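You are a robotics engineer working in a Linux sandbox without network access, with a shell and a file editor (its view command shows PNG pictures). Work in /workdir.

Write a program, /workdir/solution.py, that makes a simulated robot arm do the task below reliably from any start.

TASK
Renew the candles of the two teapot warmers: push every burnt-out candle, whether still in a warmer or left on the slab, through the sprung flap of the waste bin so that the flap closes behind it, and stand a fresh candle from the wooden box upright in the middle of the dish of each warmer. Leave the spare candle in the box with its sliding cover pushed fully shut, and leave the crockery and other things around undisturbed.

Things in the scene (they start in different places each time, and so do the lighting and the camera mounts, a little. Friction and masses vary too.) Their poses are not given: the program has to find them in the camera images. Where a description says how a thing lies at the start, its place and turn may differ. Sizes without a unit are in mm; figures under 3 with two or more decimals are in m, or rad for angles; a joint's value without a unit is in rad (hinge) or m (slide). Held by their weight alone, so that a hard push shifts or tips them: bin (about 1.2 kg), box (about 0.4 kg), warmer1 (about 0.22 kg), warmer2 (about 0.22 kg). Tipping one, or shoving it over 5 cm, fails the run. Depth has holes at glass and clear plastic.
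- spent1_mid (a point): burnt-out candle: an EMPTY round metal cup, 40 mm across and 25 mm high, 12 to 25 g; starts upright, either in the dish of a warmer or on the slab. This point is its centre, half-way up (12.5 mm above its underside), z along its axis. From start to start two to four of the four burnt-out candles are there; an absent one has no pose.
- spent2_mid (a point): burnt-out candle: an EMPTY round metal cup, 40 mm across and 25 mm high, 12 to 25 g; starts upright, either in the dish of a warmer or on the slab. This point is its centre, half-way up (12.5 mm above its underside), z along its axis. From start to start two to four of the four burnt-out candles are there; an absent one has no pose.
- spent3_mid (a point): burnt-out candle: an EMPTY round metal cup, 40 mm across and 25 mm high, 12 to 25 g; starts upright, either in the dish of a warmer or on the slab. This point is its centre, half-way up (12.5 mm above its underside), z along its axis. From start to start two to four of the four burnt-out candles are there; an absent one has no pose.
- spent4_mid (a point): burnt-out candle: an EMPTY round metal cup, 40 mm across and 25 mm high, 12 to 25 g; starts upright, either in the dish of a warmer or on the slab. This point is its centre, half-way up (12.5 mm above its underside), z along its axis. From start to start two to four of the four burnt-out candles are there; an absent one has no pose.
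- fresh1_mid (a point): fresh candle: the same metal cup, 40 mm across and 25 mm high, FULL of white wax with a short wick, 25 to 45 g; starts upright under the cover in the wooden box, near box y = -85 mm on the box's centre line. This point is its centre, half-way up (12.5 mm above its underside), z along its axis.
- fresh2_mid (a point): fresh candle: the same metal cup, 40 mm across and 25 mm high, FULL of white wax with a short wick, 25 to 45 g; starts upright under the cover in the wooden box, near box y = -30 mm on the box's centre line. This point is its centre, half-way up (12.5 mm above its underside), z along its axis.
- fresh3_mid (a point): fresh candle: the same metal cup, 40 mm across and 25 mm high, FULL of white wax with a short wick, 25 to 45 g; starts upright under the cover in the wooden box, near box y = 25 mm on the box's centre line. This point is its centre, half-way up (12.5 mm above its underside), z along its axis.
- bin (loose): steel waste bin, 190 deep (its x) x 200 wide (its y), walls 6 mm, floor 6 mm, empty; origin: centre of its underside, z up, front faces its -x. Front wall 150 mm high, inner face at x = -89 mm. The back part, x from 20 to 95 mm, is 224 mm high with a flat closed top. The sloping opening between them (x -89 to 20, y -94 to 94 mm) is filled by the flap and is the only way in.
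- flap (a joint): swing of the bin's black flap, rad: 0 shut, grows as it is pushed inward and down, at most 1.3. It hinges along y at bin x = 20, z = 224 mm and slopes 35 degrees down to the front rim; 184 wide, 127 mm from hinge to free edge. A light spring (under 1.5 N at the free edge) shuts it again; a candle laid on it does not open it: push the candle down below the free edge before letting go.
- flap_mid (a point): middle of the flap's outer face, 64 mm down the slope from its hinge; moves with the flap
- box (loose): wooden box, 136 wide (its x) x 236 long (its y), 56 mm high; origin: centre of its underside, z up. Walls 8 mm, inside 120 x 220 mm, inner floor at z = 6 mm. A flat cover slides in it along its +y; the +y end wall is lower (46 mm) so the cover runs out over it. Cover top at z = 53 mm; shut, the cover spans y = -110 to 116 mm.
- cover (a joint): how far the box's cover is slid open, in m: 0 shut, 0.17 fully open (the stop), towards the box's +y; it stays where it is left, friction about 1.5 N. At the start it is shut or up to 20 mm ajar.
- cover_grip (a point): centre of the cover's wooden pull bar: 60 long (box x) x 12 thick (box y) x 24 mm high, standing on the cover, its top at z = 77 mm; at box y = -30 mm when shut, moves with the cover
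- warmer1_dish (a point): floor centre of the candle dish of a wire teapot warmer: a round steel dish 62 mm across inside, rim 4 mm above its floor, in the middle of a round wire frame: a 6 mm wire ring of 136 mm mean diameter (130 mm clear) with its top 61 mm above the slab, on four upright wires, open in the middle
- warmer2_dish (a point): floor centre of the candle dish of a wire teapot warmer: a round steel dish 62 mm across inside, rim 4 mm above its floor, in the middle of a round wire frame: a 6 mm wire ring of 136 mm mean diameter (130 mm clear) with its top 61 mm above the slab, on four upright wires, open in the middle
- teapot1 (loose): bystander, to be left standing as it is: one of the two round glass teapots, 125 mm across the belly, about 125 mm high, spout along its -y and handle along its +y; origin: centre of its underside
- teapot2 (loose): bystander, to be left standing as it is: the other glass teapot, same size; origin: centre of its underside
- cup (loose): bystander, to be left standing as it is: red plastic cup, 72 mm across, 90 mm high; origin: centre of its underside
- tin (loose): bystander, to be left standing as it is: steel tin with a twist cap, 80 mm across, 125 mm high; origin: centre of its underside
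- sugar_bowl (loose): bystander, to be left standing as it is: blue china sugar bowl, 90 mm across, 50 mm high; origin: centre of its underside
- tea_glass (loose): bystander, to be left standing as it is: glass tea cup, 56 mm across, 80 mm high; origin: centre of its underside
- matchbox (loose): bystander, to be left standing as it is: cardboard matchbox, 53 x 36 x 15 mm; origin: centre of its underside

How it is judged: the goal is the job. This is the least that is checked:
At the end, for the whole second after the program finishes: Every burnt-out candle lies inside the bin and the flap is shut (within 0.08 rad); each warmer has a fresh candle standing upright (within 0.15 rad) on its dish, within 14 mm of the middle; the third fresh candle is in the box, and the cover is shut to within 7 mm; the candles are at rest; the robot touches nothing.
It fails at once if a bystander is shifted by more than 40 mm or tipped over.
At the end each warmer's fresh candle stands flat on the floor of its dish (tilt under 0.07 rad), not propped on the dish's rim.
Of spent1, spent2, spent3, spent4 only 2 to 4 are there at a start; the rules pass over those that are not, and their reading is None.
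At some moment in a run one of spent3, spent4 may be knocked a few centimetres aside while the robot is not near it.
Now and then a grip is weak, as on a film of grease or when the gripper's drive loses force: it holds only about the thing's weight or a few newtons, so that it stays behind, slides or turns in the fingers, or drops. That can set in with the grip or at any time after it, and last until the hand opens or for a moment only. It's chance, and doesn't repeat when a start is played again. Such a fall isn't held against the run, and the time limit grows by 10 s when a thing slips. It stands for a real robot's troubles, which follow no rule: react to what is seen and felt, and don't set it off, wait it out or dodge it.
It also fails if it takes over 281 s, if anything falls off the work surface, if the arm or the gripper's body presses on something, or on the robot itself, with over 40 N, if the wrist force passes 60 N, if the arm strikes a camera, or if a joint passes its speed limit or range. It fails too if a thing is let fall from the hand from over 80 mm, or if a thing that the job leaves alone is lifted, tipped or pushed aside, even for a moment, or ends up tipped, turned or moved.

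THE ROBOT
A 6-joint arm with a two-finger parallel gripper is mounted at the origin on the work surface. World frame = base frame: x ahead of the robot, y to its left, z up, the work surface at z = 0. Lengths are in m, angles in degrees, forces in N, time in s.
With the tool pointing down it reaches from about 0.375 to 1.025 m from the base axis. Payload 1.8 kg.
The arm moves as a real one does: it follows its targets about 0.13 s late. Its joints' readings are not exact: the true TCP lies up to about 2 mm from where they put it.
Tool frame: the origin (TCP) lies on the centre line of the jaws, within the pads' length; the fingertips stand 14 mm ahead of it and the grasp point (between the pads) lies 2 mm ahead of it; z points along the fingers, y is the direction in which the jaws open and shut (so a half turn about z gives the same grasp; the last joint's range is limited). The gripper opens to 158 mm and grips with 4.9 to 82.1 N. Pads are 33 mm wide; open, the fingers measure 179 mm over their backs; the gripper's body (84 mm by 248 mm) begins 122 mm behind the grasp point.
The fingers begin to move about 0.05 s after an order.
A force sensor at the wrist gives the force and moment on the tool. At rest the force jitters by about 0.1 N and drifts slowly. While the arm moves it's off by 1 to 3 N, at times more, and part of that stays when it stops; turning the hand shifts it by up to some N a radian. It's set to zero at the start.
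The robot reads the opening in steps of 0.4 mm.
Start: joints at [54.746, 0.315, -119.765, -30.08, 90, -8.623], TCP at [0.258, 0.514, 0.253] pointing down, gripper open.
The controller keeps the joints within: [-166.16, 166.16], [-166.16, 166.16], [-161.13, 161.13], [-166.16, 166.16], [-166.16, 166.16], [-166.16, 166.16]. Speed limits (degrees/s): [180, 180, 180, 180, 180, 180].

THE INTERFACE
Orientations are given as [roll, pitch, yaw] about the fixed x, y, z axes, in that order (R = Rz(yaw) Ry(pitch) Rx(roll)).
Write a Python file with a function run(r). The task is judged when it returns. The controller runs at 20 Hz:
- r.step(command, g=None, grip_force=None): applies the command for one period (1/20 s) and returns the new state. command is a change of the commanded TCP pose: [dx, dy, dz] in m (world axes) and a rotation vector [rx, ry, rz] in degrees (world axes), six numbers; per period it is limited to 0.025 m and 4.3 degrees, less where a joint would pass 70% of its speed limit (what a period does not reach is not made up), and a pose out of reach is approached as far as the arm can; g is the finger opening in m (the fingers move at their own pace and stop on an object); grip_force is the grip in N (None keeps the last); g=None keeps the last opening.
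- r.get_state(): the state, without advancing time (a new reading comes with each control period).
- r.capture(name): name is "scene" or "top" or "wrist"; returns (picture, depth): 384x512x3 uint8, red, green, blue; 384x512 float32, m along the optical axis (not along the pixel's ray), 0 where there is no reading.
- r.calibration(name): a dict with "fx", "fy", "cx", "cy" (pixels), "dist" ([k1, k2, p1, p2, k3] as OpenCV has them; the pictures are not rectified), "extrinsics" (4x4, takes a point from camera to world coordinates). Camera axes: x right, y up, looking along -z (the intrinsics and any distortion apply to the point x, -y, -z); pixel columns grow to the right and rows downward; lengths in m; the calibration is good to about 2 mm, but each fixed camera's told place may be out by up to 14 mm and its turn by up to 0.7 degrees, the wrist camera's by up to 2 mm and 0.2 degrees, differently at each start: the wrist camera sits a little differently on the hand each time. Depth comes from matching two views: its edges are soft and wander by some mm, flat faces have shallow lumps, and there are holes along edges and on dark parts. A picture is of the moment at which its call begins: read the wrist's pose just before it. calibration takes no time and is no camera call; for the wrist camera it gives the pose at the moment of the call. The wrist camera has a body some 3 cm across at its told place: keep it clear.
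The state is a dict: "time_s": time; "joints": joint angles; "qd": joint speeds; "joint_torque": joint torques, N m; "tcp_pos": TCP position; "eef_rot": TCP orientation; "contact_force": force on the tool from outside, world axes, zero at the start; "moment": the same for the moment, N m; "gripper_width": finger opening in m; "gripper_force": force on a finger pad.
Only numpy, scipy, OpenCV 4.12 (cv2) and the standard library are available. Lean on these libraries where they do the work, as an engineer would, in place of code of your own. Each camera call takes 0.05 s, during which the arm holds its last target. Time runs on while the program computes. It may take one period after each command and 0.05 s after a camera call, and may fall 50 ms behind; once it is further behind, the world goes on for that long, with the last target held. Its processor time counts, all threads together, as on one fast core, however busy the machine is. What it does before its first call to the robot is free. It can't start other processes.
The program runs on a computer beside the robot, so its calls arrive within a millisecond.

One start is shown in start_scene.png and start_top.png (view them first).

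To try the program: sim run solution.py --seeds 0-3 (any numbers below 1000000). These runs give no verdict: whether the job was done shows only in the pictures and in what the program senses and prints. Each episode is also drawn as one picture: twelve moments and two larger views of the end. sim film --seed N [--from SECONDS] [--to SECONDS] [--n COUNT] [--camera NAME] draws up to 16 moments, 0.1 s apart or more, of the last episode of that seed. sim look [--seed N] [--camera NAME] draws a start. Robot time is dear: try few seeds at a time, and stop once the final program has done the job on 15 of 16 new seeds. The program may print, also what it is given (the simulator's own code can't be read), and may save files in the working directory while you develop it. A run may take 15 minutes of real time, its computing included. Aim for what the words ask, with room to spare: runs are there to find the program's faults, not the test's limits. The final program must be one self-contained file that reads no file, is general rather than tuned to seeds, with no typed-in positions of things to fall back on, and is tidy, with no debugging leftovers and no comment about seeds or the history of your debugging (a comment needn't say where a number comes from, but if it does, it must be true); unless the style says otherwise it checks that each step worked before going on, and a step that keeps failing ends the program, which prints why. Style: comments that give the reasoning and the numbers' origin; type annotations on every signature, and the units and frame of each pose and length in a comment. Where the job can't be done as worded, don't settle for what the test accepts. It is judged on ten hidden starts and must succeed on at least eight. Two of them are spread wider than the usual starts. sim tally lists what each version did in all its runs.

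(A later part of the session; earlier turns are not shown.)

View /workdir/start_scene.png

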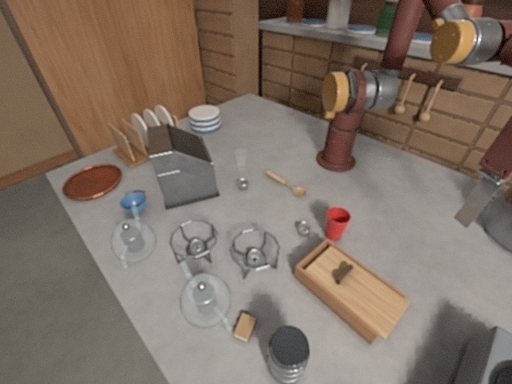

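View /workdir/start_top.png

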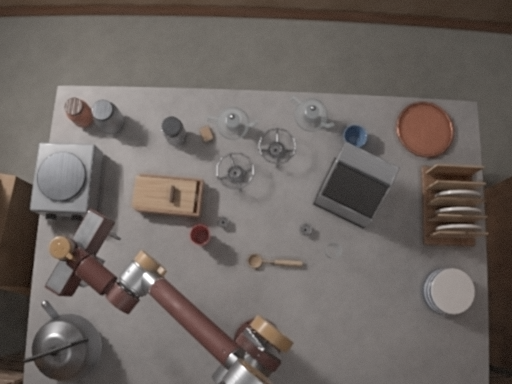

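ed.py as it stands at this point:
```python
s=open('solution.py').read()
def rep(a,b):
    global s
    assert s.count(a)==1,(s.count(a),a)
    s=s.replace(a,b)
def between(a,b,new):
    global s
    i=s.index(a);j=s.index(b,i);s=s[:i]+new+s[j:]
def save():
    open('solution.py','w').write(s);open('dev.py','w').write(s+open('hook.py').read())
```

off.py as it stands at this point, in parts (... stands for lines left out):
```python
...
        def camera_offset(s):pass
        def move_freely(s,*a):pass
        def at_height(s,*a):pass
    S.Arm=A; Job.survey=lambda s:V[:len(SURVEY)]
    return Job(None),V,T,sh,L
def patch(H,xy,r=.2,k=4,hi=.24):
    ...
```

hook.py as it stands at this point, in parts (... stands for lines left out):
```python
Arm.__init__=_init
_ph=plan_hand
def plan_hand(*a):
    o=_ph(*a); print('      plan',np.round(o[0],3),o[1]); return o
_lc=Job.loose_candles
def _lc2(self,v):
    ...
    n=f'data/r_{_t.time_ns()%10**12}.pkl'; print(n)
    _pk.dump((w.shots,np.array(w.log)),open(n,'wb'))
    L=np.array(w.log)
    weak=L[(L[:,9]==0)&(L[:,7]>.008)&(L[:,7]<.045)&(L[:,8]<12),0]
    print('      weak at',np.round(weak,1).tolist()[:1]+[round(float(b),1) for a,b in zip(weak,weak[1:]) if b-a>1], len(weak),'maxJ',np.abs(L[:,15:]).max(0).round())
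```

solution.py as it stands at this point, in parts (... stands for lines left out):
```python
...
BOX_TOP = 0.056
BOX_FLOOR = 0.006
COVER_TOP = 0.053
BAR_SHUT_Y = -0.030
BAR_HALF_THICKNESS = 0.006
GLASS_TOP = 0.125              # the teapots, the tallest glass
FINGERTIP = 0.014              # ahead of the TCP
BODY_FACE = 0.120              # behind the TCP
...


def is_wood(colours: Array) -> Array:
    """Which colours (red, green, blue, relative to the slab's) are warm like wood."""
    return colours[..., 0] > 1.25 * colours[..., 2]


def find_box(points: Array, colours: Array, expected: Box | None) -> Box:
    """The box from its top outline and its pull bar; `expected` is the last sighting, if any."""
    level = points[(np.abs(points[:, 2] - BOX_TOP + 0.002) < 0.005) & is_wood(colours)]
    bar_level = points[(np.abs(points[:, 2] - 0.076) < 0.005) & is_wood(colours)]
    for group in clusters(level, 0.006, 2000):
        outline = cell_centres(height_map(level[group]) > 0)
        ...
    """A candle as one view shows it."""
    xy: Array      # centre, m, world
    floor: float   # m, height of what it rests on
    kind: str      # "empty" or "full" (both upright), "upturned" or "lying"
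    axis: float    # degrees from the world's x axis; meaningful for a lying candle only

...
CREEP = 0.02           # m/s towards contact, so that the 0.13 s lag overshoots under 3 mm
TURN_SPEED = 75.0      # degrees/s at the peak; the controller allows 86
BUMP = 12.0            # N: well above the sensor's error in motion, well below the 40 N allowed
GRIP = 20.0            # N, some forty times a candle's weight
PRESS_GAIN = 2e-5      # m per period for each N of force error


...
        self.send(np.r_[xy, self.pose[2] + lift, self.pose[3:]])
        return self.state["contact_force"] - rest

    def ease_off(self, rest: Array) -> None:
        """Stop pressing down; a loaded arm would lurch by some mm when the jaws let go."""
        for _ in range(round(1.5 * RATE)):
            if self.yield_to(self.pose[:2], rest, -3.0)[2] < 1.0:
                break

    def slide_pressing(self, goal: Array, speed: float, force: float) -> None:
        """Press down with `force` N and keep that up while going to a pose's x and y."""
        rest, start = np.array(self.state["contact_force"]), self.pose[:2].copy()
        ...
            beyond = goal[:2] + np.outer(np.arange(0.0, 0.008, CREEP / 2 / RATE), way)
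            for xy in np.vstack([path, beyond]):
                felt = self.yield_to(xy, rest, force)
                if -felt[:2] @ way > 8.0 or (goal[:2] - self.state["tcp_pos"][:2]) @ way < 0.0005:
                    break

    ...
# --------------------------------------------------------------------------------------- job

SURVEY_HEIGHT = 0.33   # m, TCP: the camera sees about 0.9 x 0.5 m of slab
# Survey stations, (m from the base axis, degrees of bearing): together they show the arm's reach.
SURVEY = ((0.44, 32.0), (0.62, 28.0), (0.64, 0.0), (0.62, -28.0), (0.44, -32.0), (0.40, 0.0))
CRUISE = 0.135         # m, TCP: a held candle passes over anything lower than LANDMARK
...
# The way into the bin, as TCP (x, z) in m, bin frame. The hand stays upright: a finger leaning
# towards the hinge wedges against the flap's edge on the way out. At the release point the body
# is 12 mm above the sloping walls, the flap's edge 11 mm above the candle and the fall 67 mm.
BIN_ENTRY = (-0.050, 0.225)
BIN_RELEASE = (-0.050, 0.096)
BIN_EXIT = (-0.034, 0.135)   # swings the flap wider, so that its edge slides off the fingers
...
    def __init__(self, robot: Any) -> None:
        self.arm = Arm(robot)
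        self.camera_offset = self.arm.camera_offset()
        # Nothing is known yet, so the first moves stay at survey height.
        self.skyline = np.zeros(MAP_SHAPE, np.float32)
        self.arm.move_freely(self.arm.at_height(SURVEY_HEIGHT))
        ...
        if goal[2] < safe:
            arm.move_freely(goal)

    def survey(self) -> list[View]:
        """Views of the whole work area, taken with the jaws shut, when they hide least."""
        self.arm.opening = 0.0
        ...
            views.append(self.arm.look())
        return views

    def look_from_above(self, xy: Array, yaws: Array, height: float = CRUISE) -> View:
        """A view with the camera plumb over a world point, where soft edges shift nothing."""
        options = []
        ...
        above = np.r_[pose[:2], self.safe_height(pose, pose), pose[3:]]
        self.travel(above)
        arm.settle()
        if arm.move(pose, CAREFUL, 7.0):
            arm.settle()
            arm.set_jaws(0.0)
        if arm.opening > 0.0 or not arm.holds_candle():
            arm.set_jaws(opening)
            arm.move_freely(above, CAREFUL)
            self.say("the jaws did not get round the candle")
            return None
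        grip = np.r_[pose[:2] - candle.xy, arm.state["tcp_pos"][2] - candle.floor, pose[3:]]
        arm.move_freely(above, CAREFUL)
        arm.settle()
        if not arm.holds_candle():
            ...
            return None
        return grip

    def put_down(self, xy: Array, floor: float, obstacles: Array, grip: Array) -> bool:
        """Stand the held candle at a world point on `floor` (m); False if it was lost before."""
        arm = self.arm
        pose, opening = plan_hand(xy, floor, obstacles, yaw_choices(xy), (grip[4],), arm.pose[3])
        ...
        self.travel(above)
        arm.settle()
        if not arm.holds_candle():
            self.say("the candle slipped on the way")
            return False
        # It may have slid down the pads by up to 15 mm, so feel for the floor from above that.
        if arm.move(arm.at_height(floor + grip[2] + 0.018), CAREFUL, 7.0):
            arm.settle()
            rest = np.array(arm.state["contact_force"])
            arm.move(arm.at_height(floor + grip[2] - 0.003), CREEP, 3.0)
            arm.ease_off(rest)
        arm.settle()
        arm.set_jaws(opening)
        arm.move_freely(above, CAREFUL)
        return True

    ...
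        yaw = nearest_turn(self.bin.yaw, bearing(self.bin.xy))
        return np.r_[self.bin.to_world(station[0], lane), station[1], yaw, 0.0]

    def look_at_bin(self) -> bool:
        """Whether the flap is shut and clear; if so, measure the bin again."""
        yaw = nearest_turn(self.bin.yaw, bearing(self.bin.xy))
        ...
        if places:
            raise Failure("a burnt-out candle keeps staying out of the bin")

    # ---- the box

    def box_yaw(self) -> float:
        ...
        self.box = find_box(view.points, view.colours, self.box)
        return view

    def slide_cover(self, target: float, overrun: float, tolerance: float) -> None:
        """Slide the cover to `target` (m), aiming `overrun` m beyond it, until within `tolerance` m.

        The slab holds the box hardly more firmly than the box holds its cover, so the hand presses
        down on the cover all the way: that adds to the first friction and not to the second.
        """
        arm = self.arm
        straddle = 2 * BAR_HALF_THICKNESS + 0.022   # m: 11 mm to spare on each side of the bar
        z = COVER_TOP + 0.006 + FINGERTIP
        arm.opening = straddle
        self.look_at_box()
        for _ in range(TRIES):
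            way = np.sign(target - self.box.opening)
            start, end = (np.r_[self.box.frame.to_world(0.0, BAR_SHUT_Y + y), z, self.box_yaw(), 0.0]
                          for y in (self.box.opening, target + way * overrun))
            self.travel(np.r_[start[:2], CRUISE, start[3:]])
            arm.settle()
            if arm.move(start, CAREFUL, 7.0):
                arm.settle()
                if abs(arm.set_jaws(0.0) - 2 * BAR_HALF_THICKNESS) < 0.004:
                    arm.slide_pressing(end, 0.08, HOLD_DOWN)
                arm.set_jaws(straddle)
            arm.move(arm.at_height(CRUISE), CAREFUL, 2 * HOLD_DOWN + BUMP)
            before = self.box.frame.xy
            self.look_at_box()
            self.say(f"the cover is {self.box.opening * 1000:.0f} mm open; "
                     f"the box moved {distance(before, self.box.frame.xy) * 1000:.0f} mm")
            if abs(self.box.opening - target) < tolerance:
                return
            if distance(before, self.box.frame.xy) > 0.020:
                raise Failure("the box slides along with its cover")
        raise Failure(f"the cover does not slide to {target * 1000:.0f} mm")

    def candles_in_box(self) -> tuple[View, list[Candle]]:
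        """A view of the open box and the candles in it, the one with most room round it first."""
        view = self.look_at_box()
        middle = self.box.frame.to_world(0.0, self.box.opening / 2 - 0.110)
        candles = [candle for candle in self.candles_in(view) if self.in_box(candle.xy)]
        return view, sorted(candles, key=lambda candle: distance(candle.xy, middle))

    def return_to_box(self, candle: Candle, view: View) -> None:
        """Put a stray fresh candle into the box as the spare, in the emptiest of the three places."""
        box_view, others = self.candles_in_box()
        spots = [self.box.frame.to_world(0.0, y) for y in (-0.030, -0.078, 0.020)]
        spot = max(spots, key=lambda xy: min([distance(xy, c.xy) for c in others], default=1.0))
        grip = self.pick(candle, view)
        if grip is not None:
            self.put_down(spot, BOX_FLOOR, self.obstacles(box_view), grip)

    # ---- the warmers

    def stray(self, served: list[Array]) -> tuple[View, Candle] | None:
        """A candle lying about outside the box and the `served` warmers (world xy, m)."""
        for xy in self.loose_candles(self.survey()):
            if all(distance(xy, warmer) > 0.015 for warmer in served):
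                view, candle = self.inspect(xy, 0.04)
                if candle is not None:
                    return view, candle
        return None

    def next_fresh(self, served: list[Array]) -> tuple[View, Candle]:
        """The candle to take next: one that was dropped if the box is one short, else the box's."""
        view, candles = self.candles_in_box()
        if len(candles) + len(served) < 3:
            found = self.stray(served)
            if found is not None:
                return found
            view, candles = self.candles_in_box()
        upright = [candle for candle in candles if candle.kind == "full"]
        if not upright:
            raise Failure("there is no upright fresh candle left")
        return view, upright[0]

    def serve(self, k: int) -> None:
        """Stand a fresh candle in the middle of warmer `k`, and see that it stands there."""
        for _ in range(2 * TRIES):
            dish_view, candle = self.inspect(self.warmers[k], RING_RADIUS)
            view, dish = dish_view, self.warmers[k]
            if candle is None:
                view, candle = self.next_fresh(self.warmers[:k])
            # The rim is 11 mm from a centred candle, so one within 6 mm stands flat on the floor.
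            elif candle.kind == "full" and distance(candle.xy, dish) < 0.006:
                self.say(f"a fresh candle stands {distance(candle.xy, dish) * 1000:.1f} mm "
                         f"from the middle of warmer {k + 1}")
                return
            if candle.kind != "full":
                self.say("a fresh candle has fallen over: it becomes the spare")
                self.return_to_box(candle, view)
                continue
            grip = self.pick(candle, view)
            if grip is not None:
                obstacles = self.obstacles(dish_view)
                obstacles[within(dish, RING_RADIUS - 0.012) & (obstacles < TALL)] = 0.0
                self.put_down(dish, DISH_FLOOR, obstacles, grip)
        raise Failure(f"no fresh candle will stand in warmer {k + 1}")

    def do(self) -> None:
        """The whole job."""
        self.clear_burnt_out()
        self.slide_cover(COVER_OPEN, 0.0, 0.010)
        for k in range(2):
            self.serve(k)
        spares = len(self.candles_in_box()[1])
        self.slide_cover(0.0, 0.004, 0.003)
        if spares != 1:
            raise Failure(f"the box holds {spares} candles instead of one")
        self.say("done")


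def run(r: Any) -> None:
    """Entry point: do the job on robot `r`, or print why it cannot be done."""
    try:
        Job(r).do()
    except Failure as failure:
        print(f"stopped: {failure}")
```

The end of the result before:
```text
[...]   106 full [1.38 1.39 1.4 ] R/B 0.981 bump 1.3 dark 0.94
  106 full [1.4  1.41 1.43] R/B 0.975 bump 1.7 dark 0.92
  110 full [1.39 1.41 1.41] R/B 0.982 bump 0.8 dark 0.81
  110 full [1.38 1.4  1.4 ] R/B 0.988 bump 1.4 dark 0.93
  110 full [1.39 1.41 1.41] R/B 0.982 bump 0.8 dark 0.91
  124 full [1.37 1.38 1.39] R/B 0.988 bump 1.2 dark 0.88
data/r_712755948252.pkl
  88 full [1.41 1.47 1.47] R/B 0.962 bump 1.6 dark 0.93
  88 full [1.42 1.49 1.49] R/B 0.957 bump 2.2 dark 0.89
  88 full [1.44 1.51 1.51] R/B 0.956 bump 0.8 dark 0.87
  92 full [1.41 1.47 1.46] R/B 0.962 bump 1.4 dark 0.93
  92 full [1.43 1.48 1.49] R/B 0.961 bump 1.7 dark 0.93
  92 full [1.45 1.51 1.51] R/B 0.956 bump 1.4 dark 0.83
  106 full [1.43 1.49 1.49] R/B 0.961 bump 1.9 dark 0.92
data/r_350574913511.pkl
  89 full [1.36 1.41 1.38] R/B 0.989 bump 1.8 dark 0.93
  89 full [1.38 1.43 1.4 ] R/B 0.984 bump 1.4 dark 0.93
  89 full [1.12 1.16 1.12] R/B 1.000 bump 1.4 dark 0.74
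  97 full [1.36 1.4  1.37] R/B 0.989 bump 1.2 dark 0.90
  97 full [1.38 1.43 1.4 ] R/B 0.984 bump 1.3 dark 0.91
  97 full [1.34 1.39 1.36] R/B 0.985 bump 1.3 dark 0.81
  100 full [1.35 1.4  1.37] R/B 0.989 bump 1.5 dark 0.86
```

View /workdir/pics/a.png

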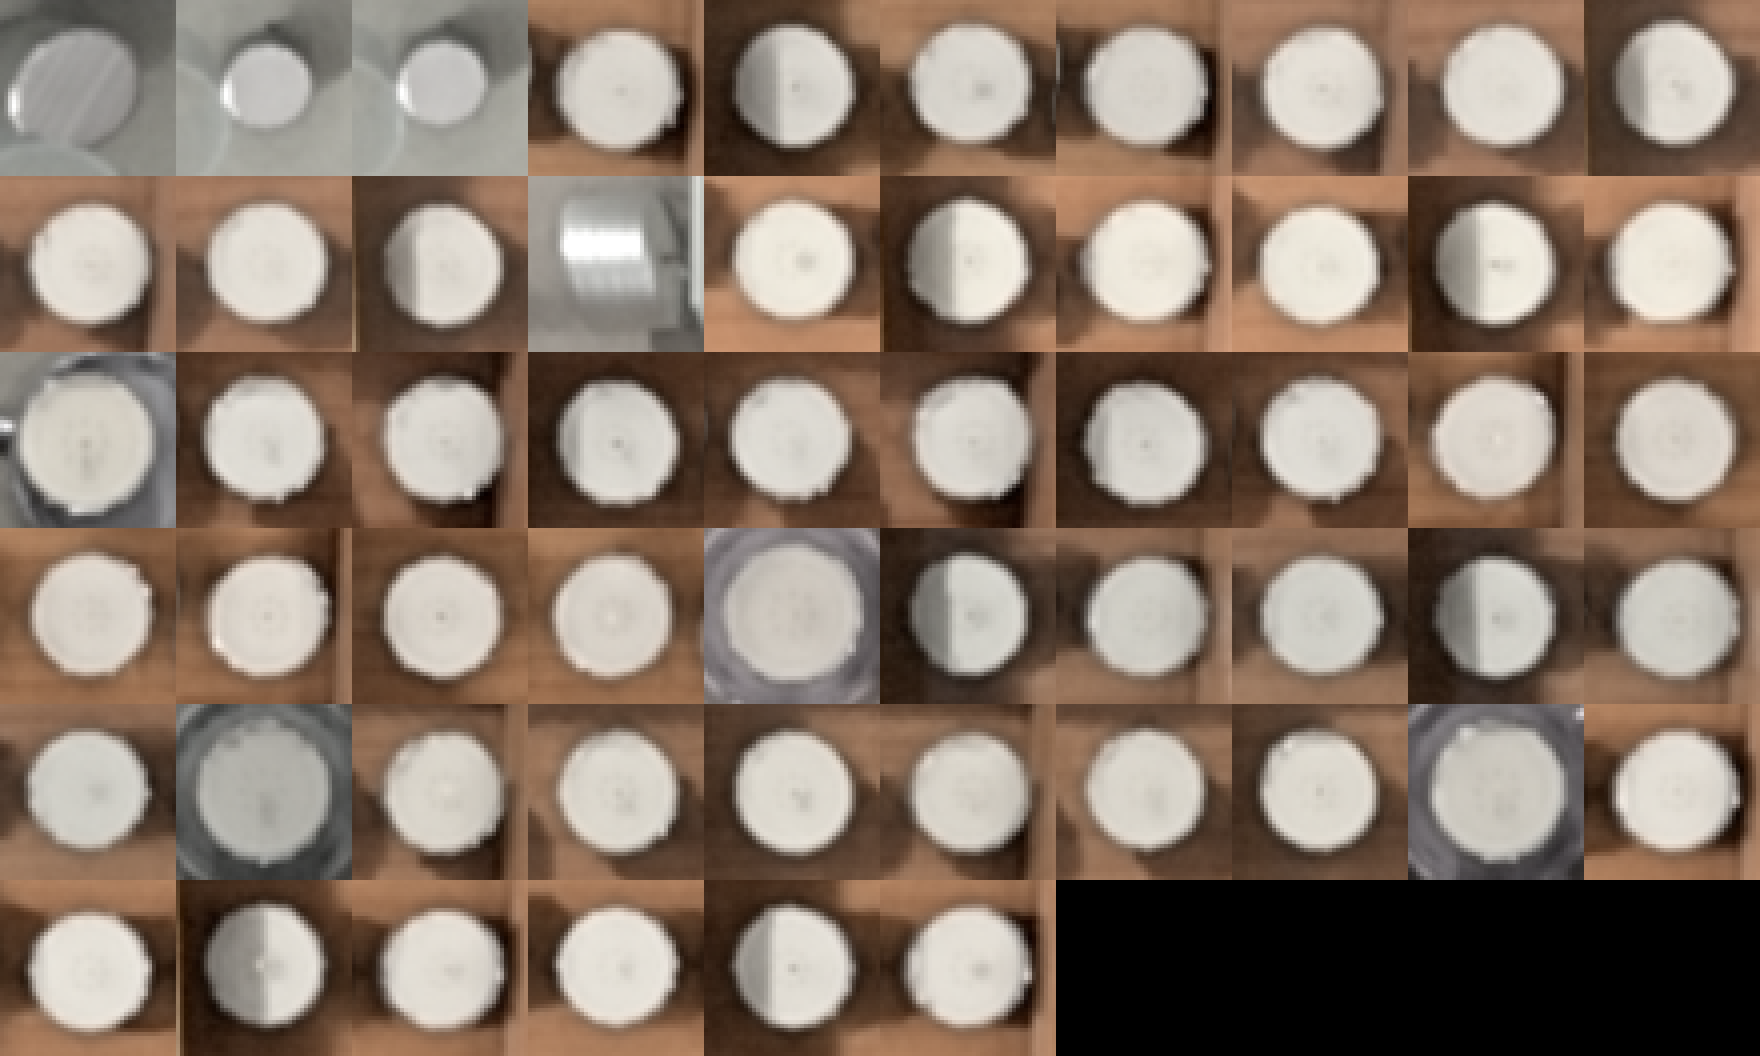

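```bash
cd /workdir; python3 - <<'E'
from ed import *
import ed
rep('''    """Which colours (red, green, blue, relative to the slab's) are warm like wood."""
    return colours[..., 0] > 1.25 * colours[..., 2]''','''    """Which colours (red, green, blue, relative to the slab's) are brown, not grey or red."""
    red, green, blue = colours.T
    return (red > 1.25 * blue) & (green > 1.05 * blue)''')
rep("points[(np.abs(points[:, 2] - 0.076) < 0.005) & is_wood(colours)]","points[np.abs(points[:, 2] - BAR_TOP) < 0.006]")
rep("BAR_SHUT_Y = -0.030\n","BAR_SHUT_Y = -0.030\nBAR_TOP = 0.077\n")
rep('''"empty" or "full" (both upright), "upturned" or "lying"''','''"empty" (upright), "lying", or "full", as any upturned candle also looks''')
between("    def ease_off","    def slide_pressing",'''    def touch_down(self, lowest: float) -> None:
        """Creep down until something is felt or the TCP is at `lowest` m, and stop pressing.

        A loaded arm would lurch by some mm when the jaws let go.
        """
        self.settle()
        rest = np.array(self.state["contact_force"])
        self.move(self.at_height(lowest), CREEP, TOUCH)
        for _ in range(round(1.5 * RATE)):
            if self.yield_to(self.pose[:2], rest, -TOUCH)[2] < 1.0:
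                break
        self.settle()

''')
rep("GRIP = 20.0 ","SNAG = 7.0             # N: the same for slow moves among things\nTOUCH = 3.0            # N: at a creep the sensor errs by under 1 N\nGRIP = 20.0 ")
rep("PRESS_GAIN = 2e-5      # m per period for each N of force error","PRESS_GAIN = 2e-5      # m per period for each N of force error; contact is some 10 N/mm stiff")
between("        # It may have slid down","        arm.set_jaws(opening)\n        arm.move_freely(above, CAREFUL)\n        return True",'''        # It may have slid down the pads by up to 15 mm, so feel for the floor from above that.
        if arm.move(arm.at_height(floor + grip[2] + 0.018), CAREFUL, SNAG):
            arm.touch_down(floor + grip[2] - 0.004)
''')
rep("arm.move(pose, CAREFUL, 7.0)","arm.move(pose, CAREFUL, SNAG)")
rep("@ way > 8.0","@ way > BUMP")
between("# Survey stations","CRUISE =",'''# Camera stations over the arm's reach: (m from the base axis, bearing, yaw off that bearing).
SURVEY = ((0.44, 36.0, 0.0), (0.62, 28.0, 0.0), (0.64, 0.0, 0.0), (0.62, -30.0, 0.0),
          (0.44, -38.0, 0.0), (0.40, 0.0, 0.0))
# With the hand turned sideways the camera sees in to the base, and has other blind spots.
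SWEEP = tuple((0.45, angle, -90.0) for angle in (-32.0, -8.0, 16.0, 40.0))
''')
rep("BIN_ENTRY = (-0.050, 0.225)","BIN_FRONT = (-0.165, 0.205)  # coming from here, a candle is never high above the sloping flap\nBIN_ENTRY = (-0.050, 0.225)")
between("        # Nothing is known yet","    def say",'''        # Nothing is known yet, so the first moves stay above the bin, the tallest thing there is.
        self.skyline = np.zeros(MAP_SHAPE, np.float32)
        self.arm.move_freely(self.arm.at_height(SURVEY_HEIGHT))
        views = self.survey(SURVEY)
        self.bin = find_bin(np.vstack([view.points for view in views]))
        views.append(self.look_at_bin())
        self.bin = find_bin(views[-1].points)
        points = np.vstack([view.points for view in views])
        self.box = find_box(points, np.vstack([view.colours for view in views]), None)
        self.warmers = find_warmers(points)[:2]   # m, world xy of the dishes
        if len(self.warmers) < 2:
            raise Failure("the two warmers are not to be seen")
        heights = cv2.medianBlur(height_map(points), 3)
        heights[footprint(self.box.frame, -BOX_HALF, BOX_HALF)] = 0.0   # its pull bar will move
        self.landmarks = np.where(heights > LANDMARK, heights, np.float32(0.0))
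        self.glass = find_glass(views)
        self.skyline = np.maximum(self.landmarks, height_map(self.glass))
        self.burnt_out = self.loose_candles(views)   # m, world xy, as first seen
        self.binned = 0
        self.untouched: list[Array] = []             # m, world xy of fresh candles never lifted

''')
between("    def survey(","    def look_from_above",'''    def survey(self, stations: tuple[tuple[float, float, float], ...]) -> list[View]:
        """Views from the given stations, taken with the jaws shut, when they hide least."""
        self.arm.opening = 0.0
        poses = [np.r_[radius * heading(angle), SURVEY_HEIGHT, angle + twist, 0.0]
                 for radius, angle, twist in stations]
        if distance(poses[-1], self.arm.pose) < distance(poses[0], self.arm.pose):
            poses.reverse()
        views = []
        for pose in poses:
            self.travel(pose)
            views.append(self.arm.look())
        return views

''')
between("    def look_at_bin","    # ---- the box",'''    def look_at_bin(self) -> View:
        """A view of the whole bin from above, with the fingertips 35 mm higher than its top."""
        yaw = nearest_turn(self.bin.yaw, bearing(self.bin.xy))
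        return self.look_from_above(self.bin.to_world(-0.02, 0.0), np.array([yaw]), 0.275)

    def push_through_flap(self, lane: float) -> bool:
        """One stroke at bin y = `lane` (m); True if a candle was let go below the flap's edge."""
        arm = self.arm
        arrived = arm.move(self.bin_pose(BIN_RELEASE, lane), CAREFUL)
        arm.settle()
        delivered = arrived and arm.holds_candle()
        if delivered:
            arm.set_jaws(WIDE)
        if arrived:
            arm.move(self.bin_pose(BIN_EXIT, lane), CAREFUL)
        arm.move_freely(self.bin_pose(BIN_ENTRY, lane), 2 * CAREFUL)
        return delivered

    def see_flap_shut(self) -> None:
        """Check that the flap is shut with nothing on it, and measure the bin again."""
        lanes = [0.0, -0.065, 0.065]   # m, bin y
        while not flap_is_clear(view := self.look_at_bin(), self.bin):
            if not lanes:
                raise Failure("the flap does not shut")
            # A candle left on the flap slides in when bare fingers hold the flap open beside it.
            self.say("the flap is not shut and clear: working it")
            self.arm.set_jaws(0.0)
            self.travel(self.bin_pose(BIN_ENTRY, lanes[-1]))
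            self.push_through_flap(lanes.pop())
        self.bin = find_bin(view.points)

    def discard(self) -> None:
        """Put the held candle in the bin; one that is lost on the way is left to the next search."""
        arm = self.arm
        lane = BIN_LANES[self.binned % len(BIN_LANES)]
        self.travel(self.bin_pose(BIN_FRONT, np.clip(self.bin.to_local(arm.pose)[1], -0.08, 0.08)))
        arm.move_freely(self.bin_pose(BIN_ENTRY, lane))
        for _ in range(TRIES):
            if not arm.holds_candle():
                self.say("the candle slipped on the way")
                break
            if self.push_through_flap(lane):
                self.binned += 1
                self.say("a burnt-out candle is in the bin")
                break
        else:
            raise Failure("the candle will not go through the flap")
        self.see_flap_shut()

    def bin_candles_at(self, places: list[Array]) -> bool:
        """Bin the candles at or near these world points (m); False if none turned out to be there."""
        found = False
        for xy in sorted(places, key=lambda place: distance(place, self.bin.xy)):
            for _ in range(TRIES):
                # It may have been knocked some centimetres aside since it was seen.
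                view, candle = self.inspect(xy, 0.08)
                if candle is None:
                    break
                found, xy = True, candle.xy
                if self.pick(candle, view) is not None:
                    self.discard()
                    break
        return found

    def clear_burnt_out(self) -> None:
        """Bin every candle outside the box, until a search finds no more."""
        self.bin_candles_at(self.burnt_out)
        for _ in range(TRIES):
            if self.bin_candles_at(self.loose_candles(self.survey(SWEEP))):
                continue
            if (self.binned >= len(self.burnt_out)
                    or not self.bin_candles_at(self.loose_candles(self.survey(SURVEY)))):
                return
        raise Failure("a burnt-out candle keeps staying out of the bin")

''')
between("    def slide_cover","    def candles_in_box",'''    def slide_cover(self, target: float, overrun: float, tolerance: float) -> None:
        """Slide the cover to within `tolerance` of `target`, aiming `overrun` beyond it; all m.

        The slab holds the box hardly more firmly than the box holds its cover, so the hand presses
        down on the cover all the way: that adds to the first friction and not to the second.
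        """
        arm = self.arm
        straddle = 2 * BAR_HALF_THICKNESS + 0.022   # m: 11 mm to spare on each side of the bar
        z = COVER_TOP + FINGERTIP
        arm.opening = straddle
        self.look_at_box()
        way = np.sign(target - self.box.opening)
        for _ in range(TRIES):
            start, end = (np.r_[self.box.frame.to_world(0.0, BAR_SHUT_Y + y), z, self.box_yaw(), 0.0]
                          for y in (self.box.opening, target + way * overrun))
            self.travel(np.r_[start[:2], CRUISE, start[3:]])
            arm.settle()
            if arm.move(arm.at_height(z + 0.007), CAREFUL, SNAG):
                # With the fingertips on the cover the pressure does not depend on the grip.
                arm.touch_down(z - 0.005)
                if abs(arm.set_jaws(0.0) - 2 * BAR_HALF_THICKNESS) < 0.004:
                    arm.slide_pressing(end, 0.08, HOLD_DOWN)
                arm.set_jaws(straddle)
            arm.move(arm.at_height(CRUISE), CAREFUL, 2 * HOLD_DOWN + BUMP)
            before = self.box.frame.xy
            self.look_at_box()
            shift = distance(before, self.box.frame.xy)
            self.say(f"the cover is {self.box.opening * 1000:.0f} mm open; "
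                     f"the box moved {shift * 1000:.0f} mm")
            if (target - self.box.opening) * way < tolerance:
                return
            if shift > 0.020:
                raise Failure("the box slides along with its cover")
        raise Failure(f"the cover does not slide to {target * 1000:.0f} mm")

''')
between("    def return_to_box","def run(",'''    def return_to_box(self, candle: Candle, view: View) -> None:
        """Make a fallen fresh candle the spare: the camera cannot tell if it is wax side up."""
        self.say("a fresh candle has fallen: it goes back into the box")
        box_view, others = self.candles_in_box()
        spots = [self.box.frame.to_world(0.0, y) for y in (-0.030, -0.078, 0.020)]
        spot = max(spots, key=lambda xy: min([distance(xy, c.xy) for c in others], default=1.0))
        grip = self.pick(candle, view)
        if grip is not None:
            self.put_down(spot, BOX_FLOOR, self.obstacles(box_view), grip)

    def fetch_stray(self, served: list[Array]) -> None:
        """Search for a candle outside the box and the `served` warmers (world xy, m); box it."""
        for stations in (SWEEP, SURVEY):
            for xy in self.loose_candles(self.survey(stations)):
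                if all(distance(xy, warmer) > 0.015 for warmer in served):
                    view, candle = self.inspect(xy, 0.04)
                    if candle is not None:
                        self.return_to_box(candle, view)
                        return

    def take_fresh(self, served: list[Array]) -> Array | None:
        """Lift a fresh candle from the box, after putting back any that is astray; as `pick`."""
        view, candles = self.candles_in_box()
        if len(candles) + len(served) < 3:
            self.fetch_stray(served)
            view, candles = self.candles_in_box()
        standing = [candle for candle in candles if candle.kind == "full"]
        if not standing:
            raise Failure("there is no upright fresh candle left in the box")
        # One that has not left its place is sure to be wax side up.
        candle = max(standing, key=lambda c: any(distance(c.xy, p) < 0.01 for p in self.untouched))
        grip = self.pick(candle, view)
        if grip is not None:
            self.untouched = [xy for xy in self.untouched if distance(xy, candle.xy) > 0.01]
        return grip

    # ---- the warmers

    def serve(self, k: int) -> None:
        """Stand a fresh candle in the middle of warmer `k`, and see that it stands there."""
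        for _ in range(2 * TRIES):
            view, candle = self.inspect(self.warmers[k], RING_RADIUS)
            dish = self.warmers[k]
            if candle is None:
                grip = self.take_fresh(self.warmers[:k])
            elif candle.kind != "full" or distance(candle.xy, dish) > 0.025:
                self.return_to_box(candle, view)
                continue
            elif distance(candle.xy, dish) > 0.006:
                self.say("the fresh candle is off the middle: setting it again")
                grip = self.pick(candle, view)
            else:
                # The rim is 11 mm from a centred candle, so this one stands flat on the floor.
                self.say(f"a fresh candle stands {distance(candle.xy, dish) * 1000:.1f} mm "
                         f"from the middle of warmer {k + 1}")
                return
            if grip is not None:
                obstacles = self.obstacles(view)
                obstacles[within(dish, RING_RADIUS - 0.012) & (obstacles < TALL)] = 0.0
                self.put_down(dish, DISH_FLOOR, obstacles, grip)
        raise Failure(f"no fresh candle will stand in warmer {k + 1}")

    def do(self) -> None:
        """The whole job. Burnt-out candles go first, so that any found later is a fresh one."""
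        self.clear_burnt_out()
        self.slide_cover(COVER_OPEN, 0.0, 0.010)
        self.untouched = [candle.xy for candle in self.candles_in_box()[1]]
        for k in range(2):
            self.serve(k)
        if not self.candles_in_box()[1]:
            self.fetch_stray(self.warmers)
        spare = self.candles_in_box()[1]
        self.slide_cover(0.0, 0.004, 0.003)
        if not spare:
            raise Failure("the spare candle is not in the box")
        if self.binned < len(self.burnt_out):
            raise Failure("a burnt-out candle is unaccounted for: in the bin, or out of sight")
        self.say("done")


''')
rep("def put_down(self, xy: Array, floor: float, obstacles: Array, grip: Array) -> bool:","def put_down(self, xy: Array, floor: float, obstacles: Array, grip: Array) -> None:")
rep('''on `floor` (m); False if it was lost before."""''','''on `floor` (m); `grip` is what `pick` gave."""''')
rep('''            self.say("the candle slipped on the way")
            return False
''','''            self.say("the candle slipped on the way")
            return
''')
rep("""        arm.move_freely(above, CAREFUL)
        return True
""","""        arm.move_freely(above, CAREFUL)
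""")
save()
E
python3 - <<'E'
s=open('/workdir/off.py').read()
s=s.replace("Job.survey=lambda s:V[:len(SURVEY)]","Job.survey=lambda s,x:V[:len(SURVEY)]; Job.look_at_bin=lambda s:V[6]")
open('/workdir/off.py','w').write(s)
s=open('/workdir/hook.py').read()
s=s.replace("o=_ph(*a); print('      plan',np.round(o[0],3),o[1]); return o","""o=_ph(*a); P=o[0][:3]+tool_rotation(*o[0][3:]).apply(hand_points(o[1])); m=a[2]>a[1]+.006; Q=np.c_[cell_centres(m),a[2][m]]; Q=Q[np.linalg.norm(Q[:,:2]-a[0],axis=1)<.2]; P=P[P[:,2]<.1]
    print('      plan',np.round(o[0],3),o[1],'clear %.0f'%(1000*min([np.hypot(*(Q[Q[:,2]>p[2]-.008,:2]-p[:2]).T).min(initial=1) for p in P[::2]]))); return o""")
s=s.replace("""    weak=L[(L[:,9]==0)&(L[:,7]>.008)&(L[:,7]<.045)&(L[:,8]<12),0]""","""    m=(L[:,9]==0)&(L[:,7]>.008)&(L[:,7]<.045)&(L[:,8]<12)&(np.abs(np.gradient(L[:,7]))<.0005); weak=L[m,0]""")
open('/workdir/hook.py','w').write(s)
E
python3 -c "from ed import *;save()"
cat > mk.sh <<'E'
cat dev.py > devd.py; echo "SALT=$1;TS=$2;TF=$3" >> devd.py; cat drop.py >> devd.py
E
sh mk.sh 1 "(3.0,5.8)" "(1.2,4.2)"; sim run devd.py --seeds 14-17 | grep -v 'drawn'
```

```text
seed 14: ran (155.37 s, 1.57 s of it while the program computed)
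  peaks (forces smoothed over 0.04 s; joint_speed as a share of its limit): {'wrist_N': 10.89, 'joint_speed': 0.61}
  printed:
          loose [[0.461, -0.07], [0.605, 0.061]] W [[0.608, 0.057], [0.564, -0.159]] bin [ 0.498 -0.385] -22 box [0.514 0.369] 3
          plan [  0.461  -0.069   0.024 -20.      0.   ] 0.062 clear 49
      20.1 s  the candle slipped on being lifted
          plan [  0.46   -0.07    0.024 -20.      0.   ] 0.062 clear 51
      32.4 s  a burnt-out candle is in the bin
          plan [  0.604   0.061   0.028 -60.      0.   ] 0.062 clear 13
      48.0 s  a burnt-out candle is in the bin
          loose [] W [[0.606, 0.057], [0.564, -0.159]] bin [ 0.498 -0.385] -23 box [0.514 0.369] 3
      68.7 s  the cover is 274 mm open; the box moved 5 mm
          plan [  0.511   0.395   0.03  -80.      0.   ] 0.062 clear 7
          plan [  0.606   0.057   0.028 -80.      0.   ] 0.062 clear 14
       DROP 78.8 [0.51  0.396 0.135]
      80.7 s  the candle slipped on the way
          plan [  0.52    0.341   0.03  -80.      0.   ] 0.062 clear 9
          plan [  0.605   0.058   0.028 -80.      0.   ] 0.062 clear 14
      98.2 s  a fresh candle stands 1.0 mm from the middle of warmer 1
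          plan [ 0.526  0.291  0.03  90.     0.   ] 0.062 clear 8
          plan [  0.563  -0.158   0.028 100.      0.   ] 0.062 clear 14
     117.1 s  a fresh candle stands 1.9 mm from the middle of warmer 2
     131.2 s  the cover is 275 mm open; the box moved 0 mm
     141.6 s  the cover is 161 mm open; the box moved 1 mm
     154.0 s  the cover is -1 mm open; the box moved 7 mm
     154.0 s  done
    data/r_176207547708.pkl
          weak at [18.4] 7 maxJ [ 55.  40. 151.  77.  90. 129.]
seed 15: stopped at 238.42 s: the program stopped with an error, or used up its computing time (238.42 s, 2.92 s of it while the program computed)
  peaks (forces smoothed over 0.04 s; joint_speed as a share of its limit): {'wrist_N': 15.19, 'joint_speed': 0.58}
  printed:
    Traceback (most recent call last):
      File "/workdir/devd.py", line 1124, in run
        _pk.dump((w.shots,np.array(w.log)),open(n,'wb'))
        ~~~~~~~~^^^^^^^^^^^^^^^^^^^^^^^^^^^^^^^^^^^^^^^^
    OSError: [Errno 27] File too large
          loose [[0.456, 0.083], [0.446, -0.06], [0.592, -0.136]] W [[0.601, -0.141], [0.627, 0.053]] bin [ 0.51  -0.371] -51 box [0.511 0.253] 358
          plan [  0.597  -0.138   0.028 -80.      0.   ] 0.05 clear 17
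      25.5 s  a burnt-out candle is in the bin
          plan [  0.45   -0.061   0.024 -50.      0.   ] 0.062 clear 74
       DROP 36.9 [ 0.5   -0.313  0.158]
      39.1 s  the candle slipped on the way
          plan [  0.458   0.081   0.024 -60.      0.   ] 0.062 clear 17
      53.7 s  a burnt-out candle is in the bin
          loose [] W [[0.6, -0.141], [0.627, 0.053]] bin [ 0.51  -0.371] -51 box [0.511 0.253] 358
          loose [] W [[0.6, -0.141], [0.627, 0.053]] bin [ 0.51  -0.371] -51 box [0.511 0.253] 358
      83.8 s  the cover is 160 mm open; the box moved 5 mm
          plan [  0.51    0.226   0.03  -90.      0.   ] 0.05 clear 17
          plan [   0.599   -0.14     0.028 -100.       0.   ] 0.062 clear 13
       DROP 96.7 [ 0.6   -0.139  0.129]
          loose [] W [[0.6, -0.142], [0.627, 0.053]] bin [ 0.51  -0.371] -51 box [0.515 0.258] 357
          loose [] W [[0.6, -0.142], [0.627, 0.053]] bin [ 0.51  -0.371] -51 box [0.515 0.258] 357
          plan [  0.515   0.281   0.03  -90.      0.   ] 0.062 clear 10
          plan [ 0.6   -0.142  0.028 20.     0.   ] 0.062 clear 13
     138.9 s  a fresh candle stands 3.6 mm from the middle of warmer 1
          loose [[0.603, -0.141]] W [[0.599, -0.14], [0.627, 0.054]] bin [ 0.51  -0.371] -51 box [0.515 0.257] 357
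          loose [[0.6, -0.137]] W [[0.599, -0.14], [0.627, 0.054]] bin [ 0.51  -0.371] -51 box [0.515 0.257] 357
          plan [  0.506   0.171   0.03  -90.      0.   ] 0.062 clear 6
     167.4 s  the candle slipped on being lifted
          loose [[0.603, -0.141]] W [[0.599, -0.14], [0.628, 0.053]] bin [ 0.51  -0.371] -51 box [0.515 0.258] 357
          loose [[0.6, -0.138]] W [[0.599, -0.14], [0.628, 0.053]] bin [ 0.51  -0.371] -51 box [0.515 0.258] 357
          plan [  0.503   0.171   0.03  -90.      0.   ] 0.062 clear 5
          plan [  0.628   0.053   0.028 -10.      0.   ] 0.062 clear 14
     204.9 s  a fresh candle stands 1.9 mm from the middle of warmer 2
          loose [[0.603, -0.142], [0.631, 0.053]] W [[0.599, -0.14], [0.627, 0.054]] bin [ 0.51  -0.371] -51 box [0.515 0.258] 357
          loose [[0.628, 0.054], [0.601, -0.138]] W [[0.599, -0.14], [0.627, 0.054]] bin [ 0.51  -0.371] -51 box [0.515 0.258] 357
     238.4 s  the cover is 1 mm open; the box moved 4 mm
    stopped: the spare candle is not in the box
    data/r_244724114645.pkl
seed 16: ran (144.42 s, 1.52 s of it while the program computed)
  peaks (forces smoothed over 0.04 s; joint_speed as a share of its limit): {'wrist_N': 14.69, 'joint_speed': 0.57}
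  printed:
          loose [[0.421, -0.015], [0.466, 0.105]] W [[0.604, -0.203], [0.613, -0.026]] bin [ 0.502 -0.389] -40 box [0.549 0.292] 5
          plan [  0.423  -0.013   0.024 -40.      0.   ] 0.062 clear 38
       DROP 21.9 [ 0.427 -0.217  0.206]
      22.7 s  the candle slipped on the way
          plan [  0.466   0.104   0.024 -40.      0.   ] 0.062 clear 23
      37.9 s  a burnt-out candle is in the bin
          loose [[0.478, -0.138]] W [[0.604, -0.203], [0.613, -0.026]] bin [ 0.502 -0.389] -40 box [0.549 0.292] 5
          plan [  0.477  -0.138   0.024 -50.      0.   ] 0.062 clear 44
      57.5 s  a burnt-out candle is in the bin
          loose [] W [[0.604, -0.203], [0.613, -0.026]] bin [ 0.502 -0.389] -40 box [0.549 0.292] 5
      78.3 s  the cover is 159 mm open; the box moved 6 mm
          plan [  0.559   0.271   0.03  -80.      0.   ] 0.05 clear 12
          plan [   0.602   -0.202    0.028 -110.       0.   ] 0.062 clear 13
      98.7 s  a fresh candle stands 1.2 mm from the middle of warmer 1
          plan [ 0.549  0.318  0.03  90.     0.   ] 0.062 clear 9
     109.1 s  the candle slipped on being lifted
          plan [  0.546   0.317   0.03  -80.      0.   ] 0.062 clear 8
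          plan [  0.612  -0.027   0.028 -60.      0.   ] 0.062 clear 14
     128.2 s  a fresh candle stands 1.0 mm from the middle of warmer 2
     143.1 s  the cover is 0 mm open; the box moved 5 mm
     143.1 s  done
    data/r_169333248274.pkl
          weak at [107.6, 118.4] 9 maxJ [ 55.  31. 153.  81.  90. 107.]
seed 17: ran (142.98 s, 1.58 s of it while the program computed)
  peaks (forces smoothed over 0.04 s; joint_speed as a share of its limit): {'wrist_N': 13.86, 'joint_speed': 0.55}
  printed:
          loose [[0.481, -0.186], [0.684, -0.156]] W [[0.655, 0.018], [0.692, -0.16]] bin [ 0.56  -0.344] -40 box [0.463 0.204] 1
          plan [  0.48   -0.187   0.024 -40.      0.   ] 0.062 clear 51
      24.4 s  a burnt-out candle is in the bin
          plan [ 0.687 -0.157  0.028 30.     0.   ] 0.062 clear 10
       DROP 35.2 [ 0.59  -0.164  0.219]
      36.8 s  the candle slipped on the way
          loose [[0.524, -0.034]] W [[0.655, 0.018], [0.69, -0.159]] bin [ 0.56  -0.344] -40 box [0.463 0.204] 1
          plan [  0.525  -0.032   0.024 -50.      0.   ] 0.062 clear 17
      56.3 s  a burnt-out candle is in the bin
          loose [] W [[0.655, 0.018], [0.69, -0.159]] bin [ 0.56  -0.344] -40 box [0.463 0.204] 1
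      76.6 s  the cover is 161 mm open; the box moved 6 mm
          plan [ 0.466  0.177  0.03  60.     0.   ] 0.062 clear 11
          plan [ 0.653  0.019  0.028 20.     0.   ] 0.062 clear 14
      94.5 s  a fresh candle stands 0.5 mm from the middle of warmer 1
          plan [ 0.468  0.234  0.03  90.     0.   ] 0.062 clear 10
       DROP 103.9 [0.467 0.234 0.134]
          plan [ 0.69  -0.158  0.028 70.     0.   ] 0.062 clear 14
     106.0 s  the candle slipped on the way
          plan [ 0.469  0.122  0.03  90.     0.   ] 0.062 clear 6
          plan [ 0.69  -0.156  0.028 70.     0.   ] 0.062 clear 13
     125.6 s  a fresh candle stands 2.1 mm from the middle of warmer 2
     141.6 s  the cover is -0 mm open; the box moved 5 mm
     141.6 s  done
    data/r_170108378699.pkl
          weak at [] 0 maxJ [ 55.  36. 145.  74.  90. 115.]
4 run
```

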